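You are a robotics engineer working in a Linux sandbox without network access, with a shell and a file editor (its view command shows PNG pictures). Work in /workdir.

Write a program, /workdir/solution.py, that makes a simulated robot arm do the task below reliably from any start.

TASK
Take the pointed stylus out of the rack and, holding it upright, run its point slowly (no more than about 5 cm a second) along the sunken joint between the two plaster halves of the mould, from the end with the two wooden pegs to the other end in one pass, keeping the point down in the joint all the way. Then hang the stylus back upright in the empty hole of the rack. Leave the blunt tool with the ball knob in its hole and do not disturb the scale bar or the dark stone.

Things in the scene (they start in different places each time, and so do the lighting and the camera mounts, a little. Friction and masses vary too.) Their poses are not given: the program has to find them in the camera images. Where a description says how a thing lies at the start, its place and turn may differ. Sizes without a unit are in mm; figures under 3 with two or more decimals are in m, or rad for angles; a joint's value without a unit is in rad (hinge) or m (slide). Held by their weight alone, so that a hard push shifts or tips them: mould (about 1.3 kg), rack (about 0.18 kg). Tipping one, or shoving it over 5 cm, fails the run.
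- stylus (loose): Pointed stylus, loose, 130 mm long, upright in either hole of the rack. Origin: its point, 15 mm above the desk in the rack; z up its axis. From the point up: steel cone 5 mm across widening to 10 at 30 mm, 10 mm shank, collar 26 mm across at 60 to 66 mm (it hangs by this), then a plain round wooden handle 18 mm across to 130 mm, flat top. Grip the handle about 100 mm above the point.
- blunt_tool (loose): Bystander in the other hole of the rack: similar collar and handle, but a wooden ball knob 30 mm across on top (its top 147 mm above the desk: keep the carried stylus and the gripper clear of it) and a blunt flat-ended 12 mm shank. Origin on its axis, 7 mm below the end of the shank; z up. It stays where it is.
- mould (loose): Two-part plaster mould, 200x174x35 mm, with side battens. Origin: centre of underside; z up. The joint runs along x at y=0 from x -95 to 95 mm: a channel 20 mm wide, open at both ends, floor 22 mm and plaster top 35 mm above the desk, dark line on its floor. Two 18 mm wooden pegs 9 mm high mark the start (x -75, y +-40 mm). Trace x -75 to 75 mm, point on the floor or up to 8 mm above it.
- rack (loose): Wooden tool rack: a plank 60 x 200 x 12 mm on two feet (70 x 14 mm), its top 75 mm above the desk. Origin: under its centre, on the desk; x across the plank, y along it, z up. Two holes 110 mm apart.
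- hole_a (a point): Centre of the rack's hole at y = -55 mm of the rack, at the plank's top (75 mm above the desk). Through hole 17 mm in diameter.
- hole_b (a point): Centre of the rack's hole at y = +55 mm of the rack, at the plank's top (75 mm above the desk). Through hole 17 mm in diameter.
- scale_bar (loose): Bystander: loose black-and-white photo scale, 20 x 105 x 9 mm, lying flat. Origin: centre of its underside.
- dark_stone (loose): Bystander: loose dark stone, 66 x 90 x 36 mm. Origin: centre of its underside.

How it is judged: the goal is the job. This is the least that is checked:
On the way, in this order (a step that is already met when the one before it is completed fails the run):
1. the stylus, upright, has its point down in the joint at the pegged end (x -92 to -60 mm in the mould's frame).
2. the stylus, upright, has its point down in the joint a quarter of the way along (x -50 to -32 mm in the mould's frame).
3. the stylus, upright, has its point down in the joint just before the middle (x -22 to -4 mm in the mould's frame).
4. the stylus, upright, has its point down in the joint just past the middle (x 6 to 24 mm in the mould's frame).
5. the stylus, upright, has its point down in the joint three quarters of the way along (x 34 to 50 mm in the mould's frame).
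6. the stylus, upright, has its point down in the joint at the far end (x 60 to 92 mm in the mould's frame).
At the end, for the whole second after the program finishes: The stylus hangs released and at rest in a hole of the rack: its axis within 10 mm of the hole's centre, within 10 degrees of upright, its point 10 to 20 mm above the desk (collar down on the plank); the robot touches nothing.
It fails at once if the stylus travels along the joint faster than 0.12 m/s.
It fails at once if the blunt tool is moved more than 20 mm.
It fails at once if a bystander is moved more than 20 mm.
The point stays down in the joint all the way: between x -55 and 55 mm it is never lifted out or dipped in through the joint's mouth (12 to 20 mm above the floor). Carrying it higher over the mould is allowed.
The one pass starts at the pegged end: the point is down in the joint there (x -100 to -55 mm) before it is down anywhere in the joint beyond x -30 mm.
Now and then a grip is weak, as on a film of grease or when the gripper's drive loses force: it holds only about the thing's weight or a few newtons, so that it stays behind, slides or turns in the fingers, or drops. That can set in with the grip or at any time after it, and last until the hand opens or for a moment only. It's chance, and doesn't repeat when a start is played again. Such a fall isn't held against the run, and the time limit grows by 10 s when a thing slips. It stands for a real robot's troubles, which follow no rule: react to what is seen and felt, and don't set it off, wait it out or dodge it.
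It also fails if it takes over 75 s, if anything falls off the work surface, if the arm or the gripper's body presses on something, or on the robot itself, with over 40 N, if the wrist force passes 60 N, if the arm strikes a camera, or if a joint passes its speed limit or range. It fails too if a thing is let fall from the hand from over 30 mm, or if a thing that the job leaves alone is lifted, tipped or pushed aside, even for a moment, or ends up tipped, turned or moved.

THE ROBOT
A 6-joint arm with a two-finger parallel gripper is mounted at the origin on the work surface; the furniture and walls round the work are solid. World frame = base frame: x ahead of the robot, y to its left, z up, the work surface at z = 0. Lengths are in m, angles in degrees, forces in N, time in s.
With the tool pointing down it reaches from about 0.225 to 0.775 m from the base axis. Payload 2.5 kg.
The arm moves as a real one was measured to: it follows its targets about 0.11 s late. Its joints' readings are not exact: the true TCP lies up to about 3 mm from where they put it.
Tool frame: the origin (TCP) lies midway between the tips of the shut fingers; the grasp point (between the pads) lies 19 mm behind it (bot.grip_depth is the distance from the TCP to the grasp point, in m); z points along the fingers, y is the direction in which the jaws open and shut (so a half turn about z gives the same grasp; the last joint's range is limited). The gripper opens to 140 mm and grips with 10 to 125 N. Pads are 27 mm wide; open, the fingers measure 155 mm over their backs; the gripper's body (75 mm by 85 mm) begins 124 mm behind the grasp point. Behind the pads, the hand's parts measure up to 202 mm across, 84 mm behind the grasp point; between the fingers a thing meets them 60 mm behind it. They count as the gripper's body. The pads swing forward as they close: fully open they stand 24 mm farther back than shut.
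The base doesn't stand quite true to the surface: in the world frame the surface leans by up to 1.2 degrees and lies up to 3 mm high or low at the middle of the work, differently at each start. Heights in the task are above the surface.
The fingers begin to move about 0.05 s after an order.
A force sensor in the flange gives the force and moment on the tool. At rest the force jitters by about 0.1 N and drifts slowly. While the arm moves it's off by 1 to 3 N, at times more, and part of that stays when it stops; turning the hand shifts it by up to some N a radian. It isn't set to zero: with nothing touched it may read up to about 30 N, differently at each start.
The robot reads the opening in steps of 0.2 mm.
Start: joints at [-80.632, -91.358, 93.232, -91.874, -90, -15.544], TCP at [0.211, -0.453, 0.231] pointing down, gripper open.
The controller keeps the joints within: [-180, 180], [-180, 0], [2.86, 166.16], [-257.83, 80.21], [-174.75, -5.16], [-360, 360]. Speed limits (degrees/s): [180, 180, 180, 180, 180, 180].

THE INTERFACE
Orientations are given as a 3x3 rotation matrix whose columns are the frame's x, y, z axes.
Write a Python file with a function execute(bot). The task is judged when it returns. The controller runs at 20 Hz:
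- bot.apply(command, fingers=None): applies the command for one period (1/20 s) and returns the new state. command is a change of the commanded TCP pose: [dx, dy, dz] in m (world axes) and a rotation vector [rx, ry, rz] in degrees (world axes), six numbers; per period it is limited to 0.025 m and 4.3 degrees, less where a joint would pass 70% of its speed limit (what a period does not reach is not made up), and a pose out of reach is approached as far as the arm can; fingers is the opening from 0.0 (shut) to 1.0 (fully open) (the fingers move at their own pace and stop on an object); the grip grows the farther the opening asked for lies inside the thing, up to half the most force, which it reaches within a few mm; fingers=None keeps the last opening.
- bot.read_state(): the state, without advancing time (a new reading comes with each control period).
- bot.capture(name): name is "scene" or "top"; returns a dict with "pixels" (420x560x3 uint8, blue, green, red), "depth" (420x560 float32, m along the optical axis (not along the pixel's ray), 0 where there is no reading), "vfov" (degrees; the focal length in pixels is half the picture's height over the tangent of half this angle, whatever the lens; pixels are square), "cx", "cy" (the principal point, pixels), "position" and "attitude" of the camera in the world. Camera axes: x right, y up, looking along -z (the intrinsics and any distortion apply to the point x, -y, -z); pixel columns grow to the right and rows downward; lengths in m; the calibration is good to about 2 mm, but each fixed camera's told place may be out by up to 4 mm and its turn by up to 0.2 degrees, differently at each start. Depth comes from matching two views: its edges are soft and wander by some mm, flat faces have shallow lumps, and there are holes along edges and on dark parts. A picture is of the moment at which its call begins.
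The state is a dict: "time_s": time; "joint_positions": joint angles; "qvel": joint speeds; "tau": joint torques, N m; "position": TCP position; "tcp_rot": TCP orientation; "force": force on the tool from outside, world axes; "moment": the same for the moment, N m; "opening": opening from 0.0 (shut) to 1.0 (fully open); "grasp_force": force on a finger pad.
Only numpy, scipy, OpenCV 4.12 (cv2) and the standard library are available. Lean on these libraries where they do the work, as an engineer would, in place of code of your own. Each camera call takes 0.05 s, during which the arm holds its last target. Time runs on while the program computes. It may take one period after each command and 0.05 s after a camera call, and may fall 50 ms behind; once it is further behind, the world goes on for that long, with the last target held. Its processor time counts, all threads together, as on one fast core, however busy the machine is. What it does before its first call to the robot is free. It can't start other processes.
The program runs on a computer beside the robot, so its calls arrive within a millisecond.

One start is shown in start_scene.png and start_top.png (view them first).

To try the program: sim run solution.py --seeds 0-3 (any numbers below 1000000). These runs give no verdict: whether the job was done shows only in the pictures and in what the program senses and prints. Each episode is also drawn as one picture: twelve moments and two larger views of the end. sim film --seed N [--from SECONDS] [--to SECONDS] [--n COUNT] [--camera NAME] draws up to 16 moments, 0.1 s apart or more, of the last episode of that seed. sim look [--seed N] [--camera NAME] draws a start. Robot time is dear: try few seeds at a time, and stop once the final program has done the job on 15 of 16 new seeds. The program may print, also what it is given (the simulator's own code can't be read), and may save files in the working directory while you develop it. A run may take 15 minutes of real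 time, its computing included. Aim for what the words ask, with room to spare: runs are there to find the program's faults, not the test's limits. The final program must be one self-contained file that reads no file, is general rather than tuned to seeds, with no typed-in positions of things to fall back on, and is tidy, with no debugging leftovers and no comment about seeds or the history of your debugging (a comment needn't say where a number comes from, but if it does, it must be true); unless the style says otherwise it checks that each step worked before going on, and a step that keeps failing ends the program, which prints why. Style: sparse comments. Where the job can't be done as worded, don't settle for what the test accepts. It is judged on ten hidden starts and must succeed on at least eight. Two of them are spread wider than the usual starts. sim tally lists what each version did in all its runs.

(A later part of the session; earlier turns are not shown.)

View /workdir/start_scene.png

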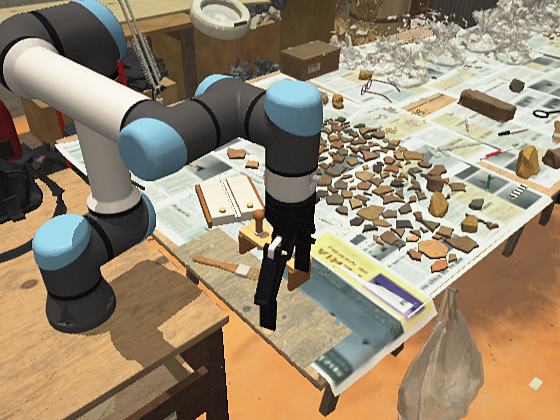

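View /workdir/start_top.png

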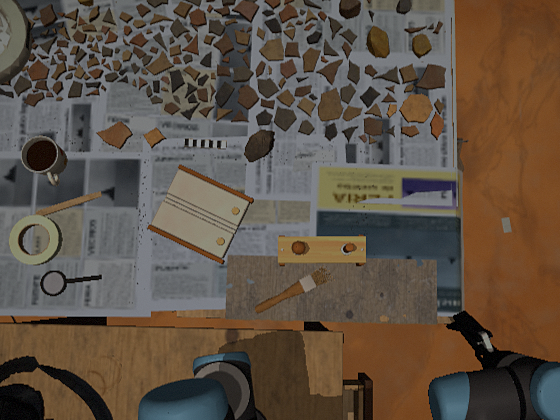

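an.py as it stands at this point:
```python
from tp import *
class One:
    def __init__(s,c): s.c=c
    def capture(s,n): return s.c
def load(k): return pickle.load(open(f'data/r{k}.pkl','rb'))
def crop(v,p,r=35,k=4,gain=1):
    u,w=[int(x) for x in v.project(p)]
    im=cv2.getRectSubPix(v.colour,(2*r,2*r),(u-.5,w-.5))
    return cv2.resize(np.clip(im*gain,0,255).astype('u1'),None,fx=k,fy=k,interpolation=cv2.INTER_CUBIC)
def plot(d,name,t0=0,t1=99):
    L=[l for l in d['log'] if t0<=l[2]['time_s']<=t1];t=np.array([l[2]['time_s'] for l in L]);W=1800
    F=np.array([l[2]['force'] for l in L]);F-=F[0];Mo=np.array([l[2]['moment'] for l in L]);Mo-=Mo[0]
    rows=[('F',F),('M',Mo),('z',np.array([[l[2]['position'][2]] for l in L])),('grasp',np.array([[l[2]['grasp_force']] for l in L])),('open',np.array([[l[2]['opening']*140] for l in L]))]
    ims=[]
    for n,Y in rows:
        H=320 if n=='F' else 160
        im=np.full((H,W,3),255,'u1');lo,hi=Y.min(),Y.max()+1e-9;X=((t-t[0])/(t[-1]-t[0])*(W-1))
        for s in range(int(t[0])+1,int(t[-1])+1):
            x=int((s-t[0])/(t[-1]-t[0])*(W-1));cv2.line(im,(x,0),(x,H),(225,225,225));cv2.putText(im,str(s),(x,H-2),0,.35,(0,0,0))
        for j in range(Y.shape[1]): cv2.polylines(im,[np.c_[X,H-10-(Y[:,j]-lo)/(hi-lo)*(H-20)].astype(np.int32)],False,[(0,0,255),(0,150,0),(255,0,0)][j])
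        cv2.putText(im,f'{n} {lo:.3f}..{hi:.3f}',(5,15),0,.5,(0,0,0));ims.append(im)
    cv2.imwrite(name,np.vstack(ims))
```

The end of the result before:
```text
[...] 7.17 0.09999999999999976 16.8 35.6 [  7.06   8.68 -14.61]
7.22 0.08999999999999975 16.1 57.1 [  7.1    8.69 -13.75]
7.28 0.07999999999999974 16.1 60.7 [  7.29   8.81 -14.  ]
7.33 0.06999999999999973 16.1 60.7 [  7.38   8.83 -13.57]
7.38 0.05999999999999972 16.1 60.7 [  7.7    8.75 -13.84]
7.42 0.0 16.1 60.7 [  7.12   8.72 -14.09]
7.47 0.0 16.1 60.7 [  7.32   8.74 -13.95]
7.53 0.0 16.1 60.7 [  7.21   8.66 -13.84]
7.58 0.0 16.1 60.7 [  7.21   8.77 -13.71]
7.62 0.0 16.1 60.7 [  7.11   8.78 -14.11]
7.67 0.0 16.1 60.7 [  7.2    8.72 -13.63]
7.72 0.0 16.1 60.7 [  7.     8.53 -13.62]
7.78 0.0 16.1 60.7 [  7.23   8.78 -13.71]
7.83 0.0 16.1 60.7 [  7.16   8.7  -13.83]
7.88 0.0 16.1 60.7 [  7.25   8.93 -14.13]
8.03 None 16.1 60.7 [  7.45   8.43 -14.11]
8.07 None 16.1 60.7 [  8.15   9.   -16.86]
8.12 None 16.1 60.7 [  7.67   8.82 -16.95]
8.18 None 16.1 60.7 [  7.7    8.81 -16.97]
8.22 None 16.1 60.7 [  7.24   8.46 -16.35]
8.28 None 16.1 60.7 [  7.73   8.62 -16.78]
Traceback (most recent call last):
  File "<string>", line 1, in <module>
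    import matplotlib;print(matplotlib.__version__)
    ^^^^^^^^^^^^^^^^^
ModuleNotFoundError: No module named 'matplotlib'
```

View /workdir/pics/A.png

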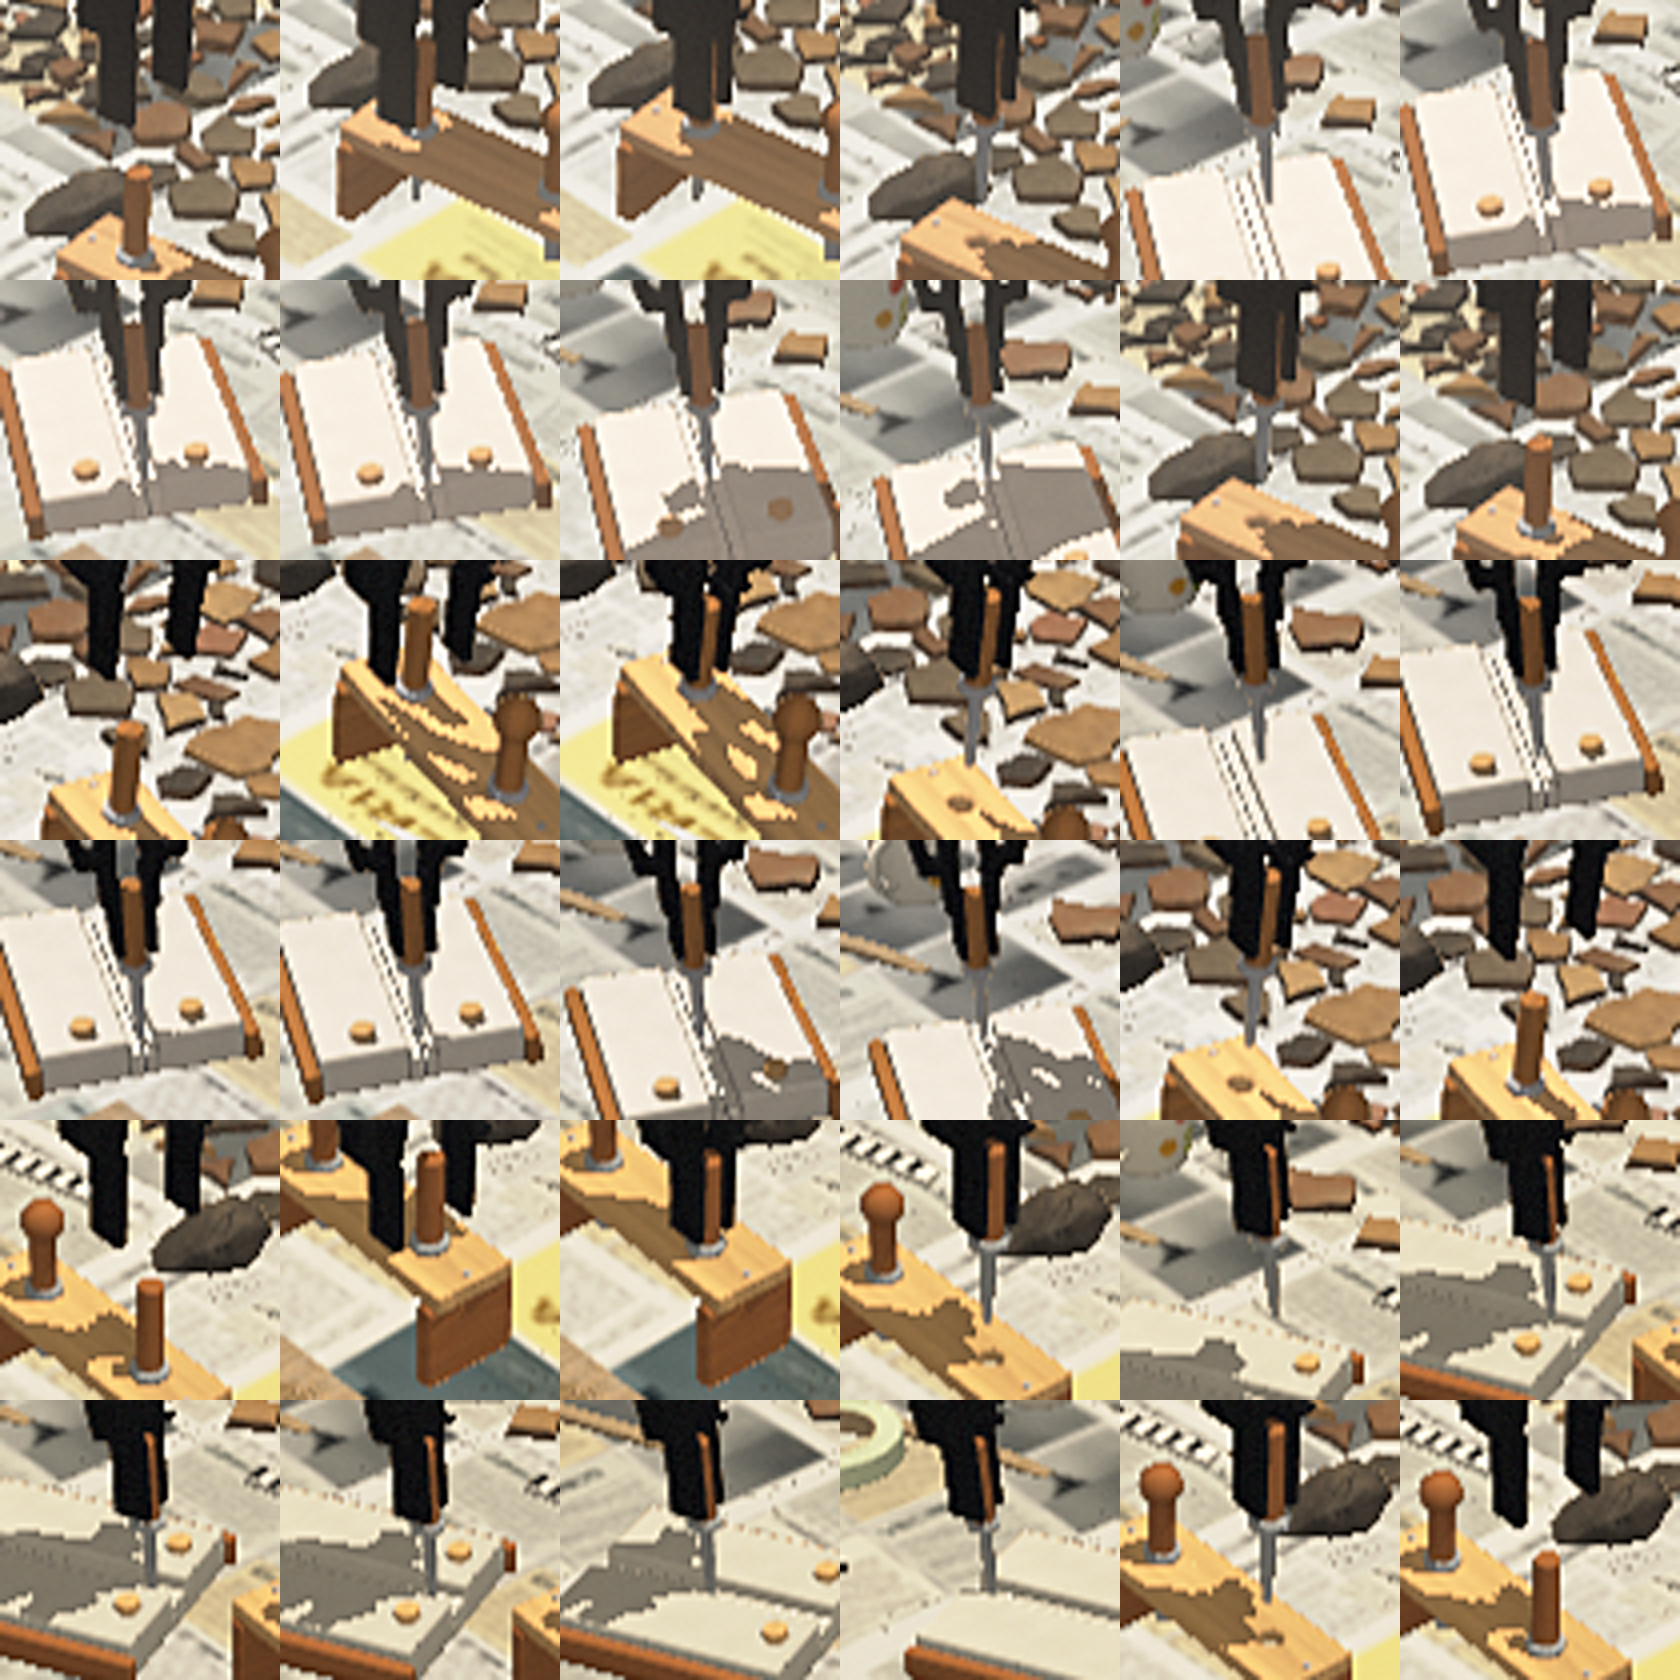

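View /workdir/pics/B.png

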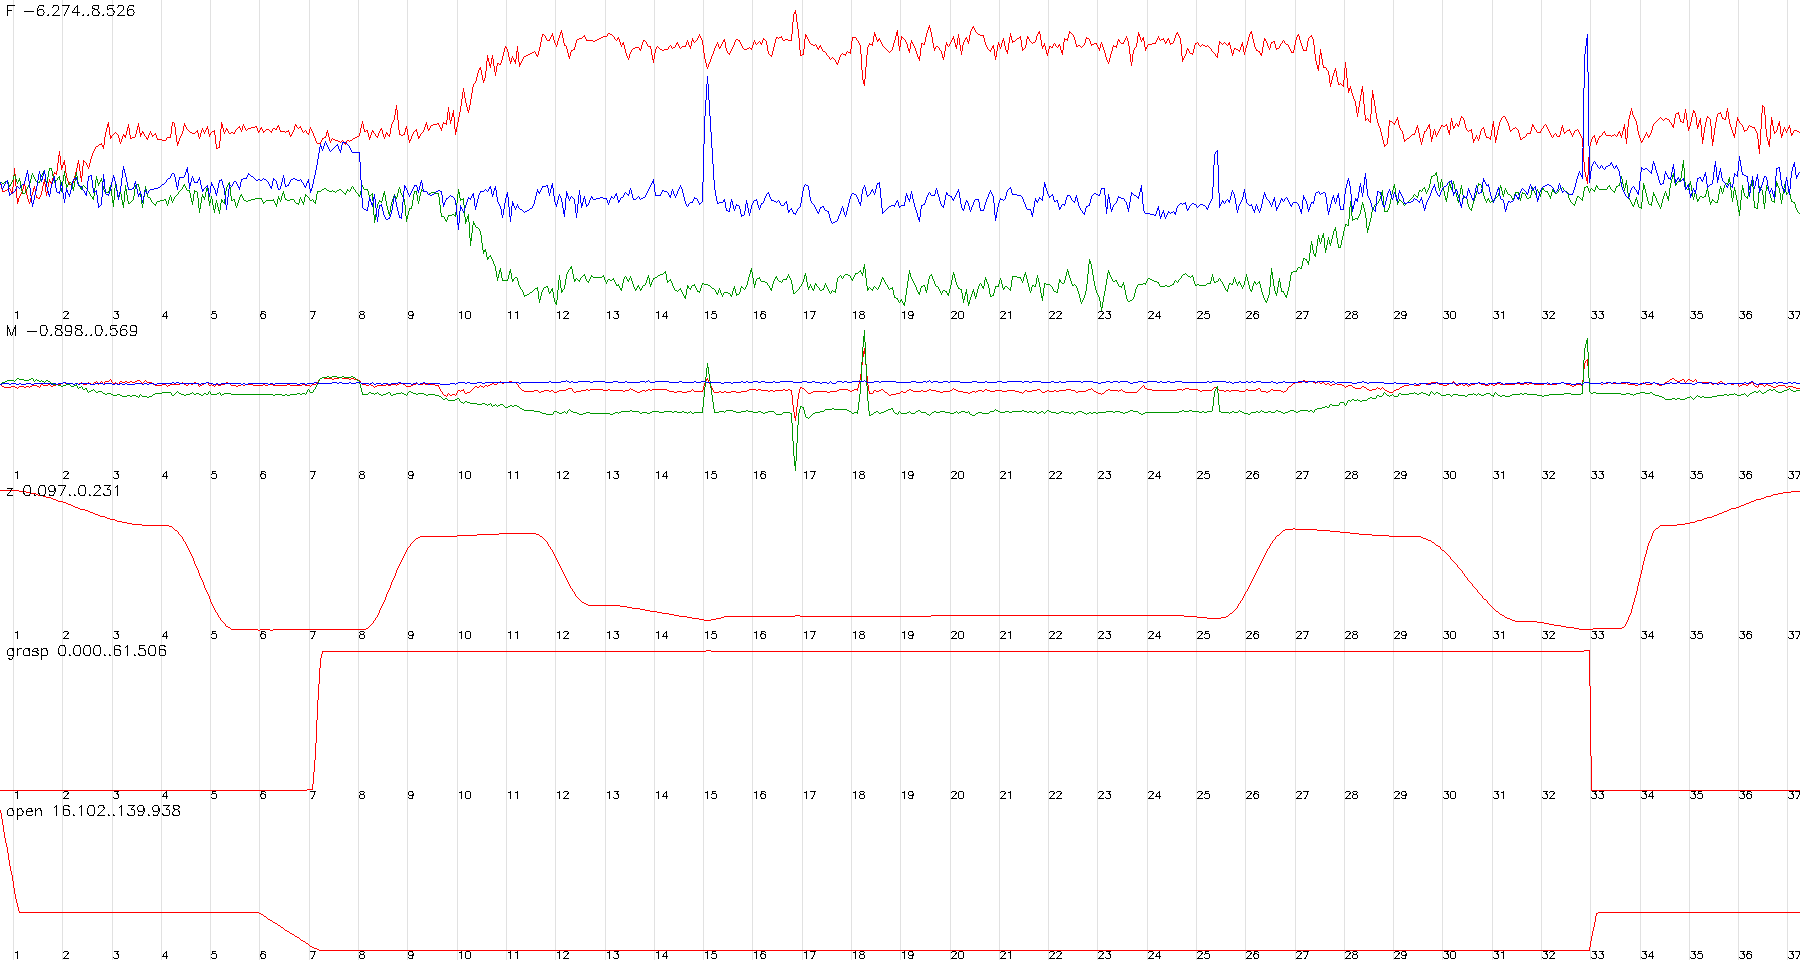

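```bash
cd /workdir; cat > a2.py <<'E'
from an import *
R=[]
for k in range(3):
    d=load(k);S=[s for s in d['shots'] if s[0]=='scene'];T=[s for s in d['shots'] if s[0]=='top'][4:]
    a=[];b=[]
    for i in (4,5,6,10,11):
        n,st,c=S[i];v=View(One(c),n,1);p=st['position']-[0,0,.03]
        a.append(crop(v,p))
        z=-v.camera.local(p)[2];im=cv2.applyColorMap(np.clip((v.depth-z+.05)/.3*255,0,255).astype('u1'),cv2.COLORMAP_TURBO);im[v.depth==0]=0;v.colour=im.astype('f4');b.append(crop(v,p))
    n,st,c=T[4];v=View(One(c),n,1);a.append(crop(v,st['position'],70,2))
    n,st,c=T[5];v=View(One(c),n,1);b.append(crop(v,st['position'],70,2))
    R+=[np.hstack(a),np.hstack(b)]
cv2.imwrite('pics/A.png',np.vstack(R))
for k in range(3):
  d=load(k)
  t0=dict((m,t) for t,m in d['marks'])
  M=np.array([np.r_[s['moment'],s['force']] for c,f,s in d['log'] if t0['begin']<s['time_s']<t0['end']]);print(M.std(0).round(3),np.abs(M-M[:3].mean(0)).max(0).round(3))
for c,f,s in d['log']:
    if t0['floor']-.6<s['time_s']<t0['begin']: print(round(s['time_s'],2),(c[:3]*1e3).round(2),(s['position']*1e3).round(2),s['force'].round(2),s['moment'].round(3))
E
python3 a2.py
```

View /workdir/pics/A.png

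```text
[0.015 0.012 0.004 0.382 0.44  0.376] [0.095 0.058 0.017 1.085 1.557 1.148]
[0.014 0.008 0.007 0.341 0.447 0.39 ] [0.106 0.044 0.027 1.058 1.55  1.037]
[0.014 0.007 0.007 0.38  0.452 0.36 ] [0.102 0.043 0.024 1.023 1.674 1.3  ]
14.11 [-0.01  0.   -0.4 ] [475.5   74.58 100.36] [ 1.74 -8.73 -4.76] [ 0.022 -0.058  0.009]
14.16 [-0.01  0.   -0.4 ] [475.49  74.57  99.96] [ 1.72 -8.3  -4.58] [ 0.029 -0.05   0.012]
14.21 [-0.01  0.   -0.4 ] [475.49  74.57  99.57] [ 1.93 -8.37 -4.71] [ 0.016 -0.049  0.009]
14.26 [-0.01  0.   -0.4 ] [475.48  74.57  99.17] [ 1.78 -8.86 -4.66] [ 0.017 -0.044  0.008]
14.31 [-0.01  0.   -0.4 ] [475.48  74.57  98.77] [ 1.71 -8.45 -4.74] [ 0.025 -0.045  0.007]
14.36 [-0.01  0.   -0.4 ] [475.46  74.57  98.37] [ 1.11 -8.67 -4.79] [ 0.02  -0.052  0.002]
14.41 [-0.01  0.   -0.4 ] [475.45  74.57  97.97] [ 1.15 -8.47 -5.1 ] [ 0.021 -0.045 -0.001]
14.46 [-0.01  0.   -0.4 ] [475.45  74.57  97.58] [ 1.13 -8.44 -5.56] [ 0.033 -0.04   0.001]
14.51 [-0.01  0.   -0.4 ] [475.44  74.57  97.17] [ 1.47 -8.29 -5.32] [ 0.023 -0.036  0.001]
14.56 [-0.01  0.   -0.4 ] [475.43  74.58  96.77] [ 1.25 -8.21 -3.19] [ 0.019  0.044 -0.002]
14.61 [-0.01  0.   -0.4 ] [475.54  74.54  96.54] [ 0.18 -8.37  1.35] [0.01  0.508 0.008]
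14.66 [ 0.09 -0.02  1.93] [475.62  74.52  96.39] [-0.23 -8.26  2.72] [ 0.017  0.717 -0.003]
14.81 [ 0.02 -0.    0.75] [475.52  74.55  97.34] [ 1.8  -8.79 -5.38] [ 0.026 -0.057  0.008]
14.86 [ 0.03 -0.    1.5 ] [475.47  74.56  97.69] [ 1.7  -8.46 -5.36] [ 0.022 -0.044 -0.004]
14.91 [ 0.02 -0.    0.75] [475.46  74.55  98.48] [ 1.05 -8.33 -4.97] [ 0.03  -0.041 -0.005]
14.96 [0. 0. 0.] [475.53  74.55  99.43] [ 1.36 -8.74 -5.02] [ 0.022 -0.043 -0.006]
15.01 [0. 0. 0.] [475.6   74.55 100.05] [ 1.61 -9.49 -4.87] [ 0.021 -0.052  0.003]
15.06 [0. 0. 0.] [475.6   74.54 100.32] [ 1.81 -9.   -5.37] [ 0.029 -0.037  0.006]
15.11 [0. 0. 0.] [475.6   74.54 100.41] [ 1.58 -9.52 -5.28] [ 0.013 -0.05   0.003]
15.16 [0. 0. 0.] [475.58  74.54 100.45] [ 1.48 -9.16 -5.05] [ 0.016 -0.04   0.008]
15.21 [0. 0. 0.] [475.56  74.55 100.45] [ 1.35 -9.48 -5.17] [ 0.023 -0.055  0.004]
15.26 [-0.36 -0.17  0.01] [475.55  74.53 100.46] [ 1.76 -9.24 -5.4 ] [ 0.023 -0.058 -0.006]
15.31 [-0.36 -0.17  0.01] [475.42  74.48 100.46] [ 1.6  -9.11 -5.34] [ 0.031 -0.049  0.004]
15.36 [-0.36 -0.17  0.01] [475.17  74.35 100.47] [ 1.76 -9.36 -5.14] [ 0.02  -0.053  0.013]
15.41 [-0.36 -0.17  0.01] [474.84  74.21 100.47] [ 1.78 -9.26 -5.16] [ 0.014 -0.045  0.009]
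15.46 [-0.36 -0.17  0.01] [474.5   74.04 100.48] [ 1.87 -9.51 -4.88] [ 0.024 -0.046  0.015]
15.51 [-0.36 -0.17  0.01] [474.15  73.87 100.49] [ 1.87 -9.07 -5.1 ] [ 0.021 -0.046  0.004]
15.56 [-0.36 -0.17  0.01] [473.79  73.7  100.5 ] [ 1.65 -9.46 -5.28] [ 0.02  -0.042  0.008]
15.61 [-0.36 -0.17  0.01] [473.43  73.52 100.5 ] [ 1.67 -9.13 -5.45] [ 0.026 -0.041  0.012]
15.66 [-0.36 -0.17  0.01] [473.07  73.36 100.52] [ 1.56 -9.08 -5.51] [ 0.022 -0.053  0.007]
15.71 [-0.36 -0.17  0.01] [472.72  73.18 100.53] [ 1.12 -8.94 -5.5 ] [ 0.027 -0.046  0.003]
15.76 [-0.36 -0.17  0.01] [472.34  73.01 100.52] [ 1.41 -8.52 -5.51] [ 0.021 -0.038  0.002]
15.81 [-0.36 -0.17  0.01] [471.98  72.84 100.54] [ 1.64 -8.47 -5.49] [ 0.031 -0.047  0.009]
15.86 [-0.36 -0.17  0.01] [471.62  72.66 100.55] [ 0.83 -8.61 -5.49] [ 0.03  -0.04  -0.004]
15.91 [-0.36 -0.17  0.01] [471.26  72.49 100.55] [ 1.04 -8.15 -5.65] [ 0.028 -0.044 -0.008]
15.96 [-0.36 -0.17  0.01] [470.9   72.32 100.56] [ 0.84 -8.71 -5.17] [ 0.025 -0.036  0.004]
16.01 [-0.36 -0.17  0.01] [470.54  72.15 100.56] [ 1.02 -9.16 -5.04] [ 0.022 -0.041 -0.003]
16.06 [-0.36 -0.17  0.01] [470.2   71.98 100.58] [ 1.59 -9.09 -5.43] [ 0.116 -0.249 -0.005]
16.11 [-0.36 -0.17  0.01] [469.95  71.86 100.63] [ 2.46 -9.   -5.21] [ 0.31  -0.654 -0.011]
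16.16 [-0.36 -0.17  0.01] [469.73  71.75 100.7 ] [ 3.74 -7.91 -5.82] [ 0.504 -1.033 -0.003]
16.21 [ 1.86  0.93 -0.  ] [469.47  71.64 100.73] [ 2.48 -8.62 -5.45] [ 0.372 -0.746  0.002]
16.26 [ 0.73  0.35 -0.02] [469.75  71.84 100.71] [ 1.25 -8.77 -4.85] [ 0.112 -0.142 -0.009]
16.31 [ 1.77  0.83 -0.05] [470.45  72.14 100.65] [ 1.06 -8.74 -5.18] [ 0.004 -0.006  0.002]
16.36 [ 1.77  0.83 -0.05] [471.59  72.68 100.6 ] [ 1.   -9.19 -5.2 ] [ 0.009 -0.011  0.001]
16.41 [ 0.73  0.35 -0.02] [473.04  73.35 100.52] [ 1.48 -9.24 -4.75] [ 0.03  -0.068 -0.003]
16.46 [0. 0. 0.] [474.32  73.95 100.57] [ 1.76 -8.86 -5.13] [ 0.053 -0.103  0.008]
16.51 [0. 0. 0.] [475.04  74.29 100.5 ] [ 1.42 -9.15 -5.28] [ 0.045 -0.074 -0.001]
16.56 [0. 0. 0.] [475.34  74.44 100.45] [ 1.4  -8.73 -5.57] [ 0.032 -0.058 -0.006]
16.61 [0. 0. 0.] [475.46  74.5  100.44] [ 1.19 -8.68 -4.9 ] [ 0.024 -0.046  0.002]
16.66 [0. 0. 0.] [475.52  74.53 100.44] [ 1.33 -8.42 -5.01] [ 0.022 -0.042  0.005]
16.71 [0. 0. 0.] [475.54  74.54 100.45] [ 1.23 -8.61 -5.14] [ 0.017 -0.05   0.002]
16.76 [ 0.36  0.17 -0.01] [475.56  74.55 100.45] [ 1.06 -8.9  -4.98] [ 0.017 -0.032  0.001]
16.81 [ 0.36  0.17 -0.01] [475.69  74.62 100.46] [ 0.84 -8.65 -4.77] [ 0.009 -0.03  -0.009]
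16.86 [ 0.36  0.17 -0.01] [475.95  74.74 100.46] [ 1.14 -8.43 -5.02] [ 0.016 -0.037  0.004]
16.91 [ 0.36  0.17 -0.01] [476.27  74.89 100.45] [ 1.18 -8.95 -5.34] [ 0.021 -0.044  0.003]
16.96 [ 0.36  0.17 -0.01] [476.62  75.05 100.44] [ 1.22 -8.91 -4.96] [ 0.022 -0.046 -0.005]
17.01 [ 0.36  0.17 -0.01] [476.97  75.22 100.43] [ 0.96 -9.04 -4.93] [ 0.025 -0.046 -0.005]
17.06 [ 0.36  0.17 -0.01] [477.33  75.4  100.43] [ 1.05 -9.19 -4.52] [ 0.02  -0.046 -0.004]
17.11 [ 0.36  0.17 -0.01] [477.69  75.56 100.41] [ 1.08 -8.92 -4.72] [ 0.024 -0.053 -0.002]
17.16 [ 0.36  0.17 -0.01] [478.05  75.74 100.41] [ 1.24 -8.56 -4.52] [ 0.015 -0.039 -0.002]
17.21 [ 0.36  0.17 -0.01] [478.41  75.91 100.4 ] [ 0.93 -8.   -4.87] [ 0.025 -0.044 -0.006]
17.26 [ 0.36  0.17 -0.01] [478.77  76.08 100.39] [ 0.92 -8.86 -4.94] [ 0.016 -0.039 -0.003]
17.31 [ 0.36  0.17 -0.01] [479.13  76.25 100.39] [ 1.43 -8.64 -5.22] [ 0.018 -0.047  0.001]
17.36 [ 0.36  0.17 -0.01] [479.49  76.43 100.38] [ 1.78 -8.86 -5.14] [ 0.027 -0.05   0.005]
17.41 [ 0.36  0.17 -0.01] [479.85  76.6  100.37] [ 1.22 -8.86 -5.46] [ 0.026 -0.048  0.01 ]
17.46 [ 0.36  0.17 -0.01] [480.21  76.78 100.35] [ 1.65 -8.83 -4.74] [ 0.016 -0.046  0.011]
17.51 [ 0.36  0.17 -0.01] [480.57  76.95 100.36] [ 1.57 -8.93 -5.57] [ 0.018 -0.039  0.004]
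17.56 [ 0.36  0.17 -0.01] [480.93  77.12 100.35] [ 1.14 -8.79 -5.14] [ 0.02  -0.044 -0.002]
17.61 [ 0.36  0.17 -0.01] [481.3   77.29 100.35] [ 1.11 -8.59 -4.98] [ 0.023 -0.053  0.008]
17.66 [ 0.36  0.17 -0.01] [481.65  77.46 100.33] [ 1.05 -8.79 -5.44] [ 0.034 -0.041  0.   ]
17.71 [ 0.36  0.17 -0.01] [482.02  77.65 100.33] [ 1.27 -8.48 -5.59] [ 0.033 -0.041  0.001]
17.76 [ 0.36  0.17 -0.01] [482.38  77.81 100.32] [ 1.37 -8.24 -5.2 ] [ 0.01  -0.014 -0.001]
17.81 [ 0.36  0.17 -0.01] [482.66  77.95 100.29] [ 0.32 -8.79 -4.33] [-0.181  0.377  0.004]
17.86 [ 0.36  0.17 -0.01] [482.9   78.06 100.24] [-0.36 -9.   -3.77] [-0.386  0.826  0.015]
17.91 [-1.92 -0.89 -0.11] [483.07  78.14 100.19] [-0.41 -9.26 -3.69] [-0.411  0.908  0.01 ]
17.96 [-0.93 -0.45  0.04] [482.75  77.94 100.16] [ 0.96 -8.42 -5.35] [-0.102  0.153  0.   ]
18.01 [-2.25 -1.09  0.1 ] [481.97  77.61 100.18] [ 1.68 -8.13 -5.12] [ 0.064 -0.106 -0.   ]
18.06 [-2.25 -1.09  0.1 ] [480.53  76.97 100.18] [ 2.47 -8.38 -5.17] [ 0.053 -0.094  0.008]
18.11 [-0.93 -0.45  0.04] [478.74  76.08 100.29] [ 2.26 -8.94 -4.78] [ 0.005 -0.021  0.014]
18.16 [ 0.17  0.09 -0.02] [477.15  75.32 100.37] [ 1.51 -9.57 -4.65] [-0.022  0.021  0.009]
18.21 [ 0.35  0.18 -0.03] [476.33  74.92 100.46] [ 1.43 -9.47 -5.02] [-0.014  0.013  0.012]
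```

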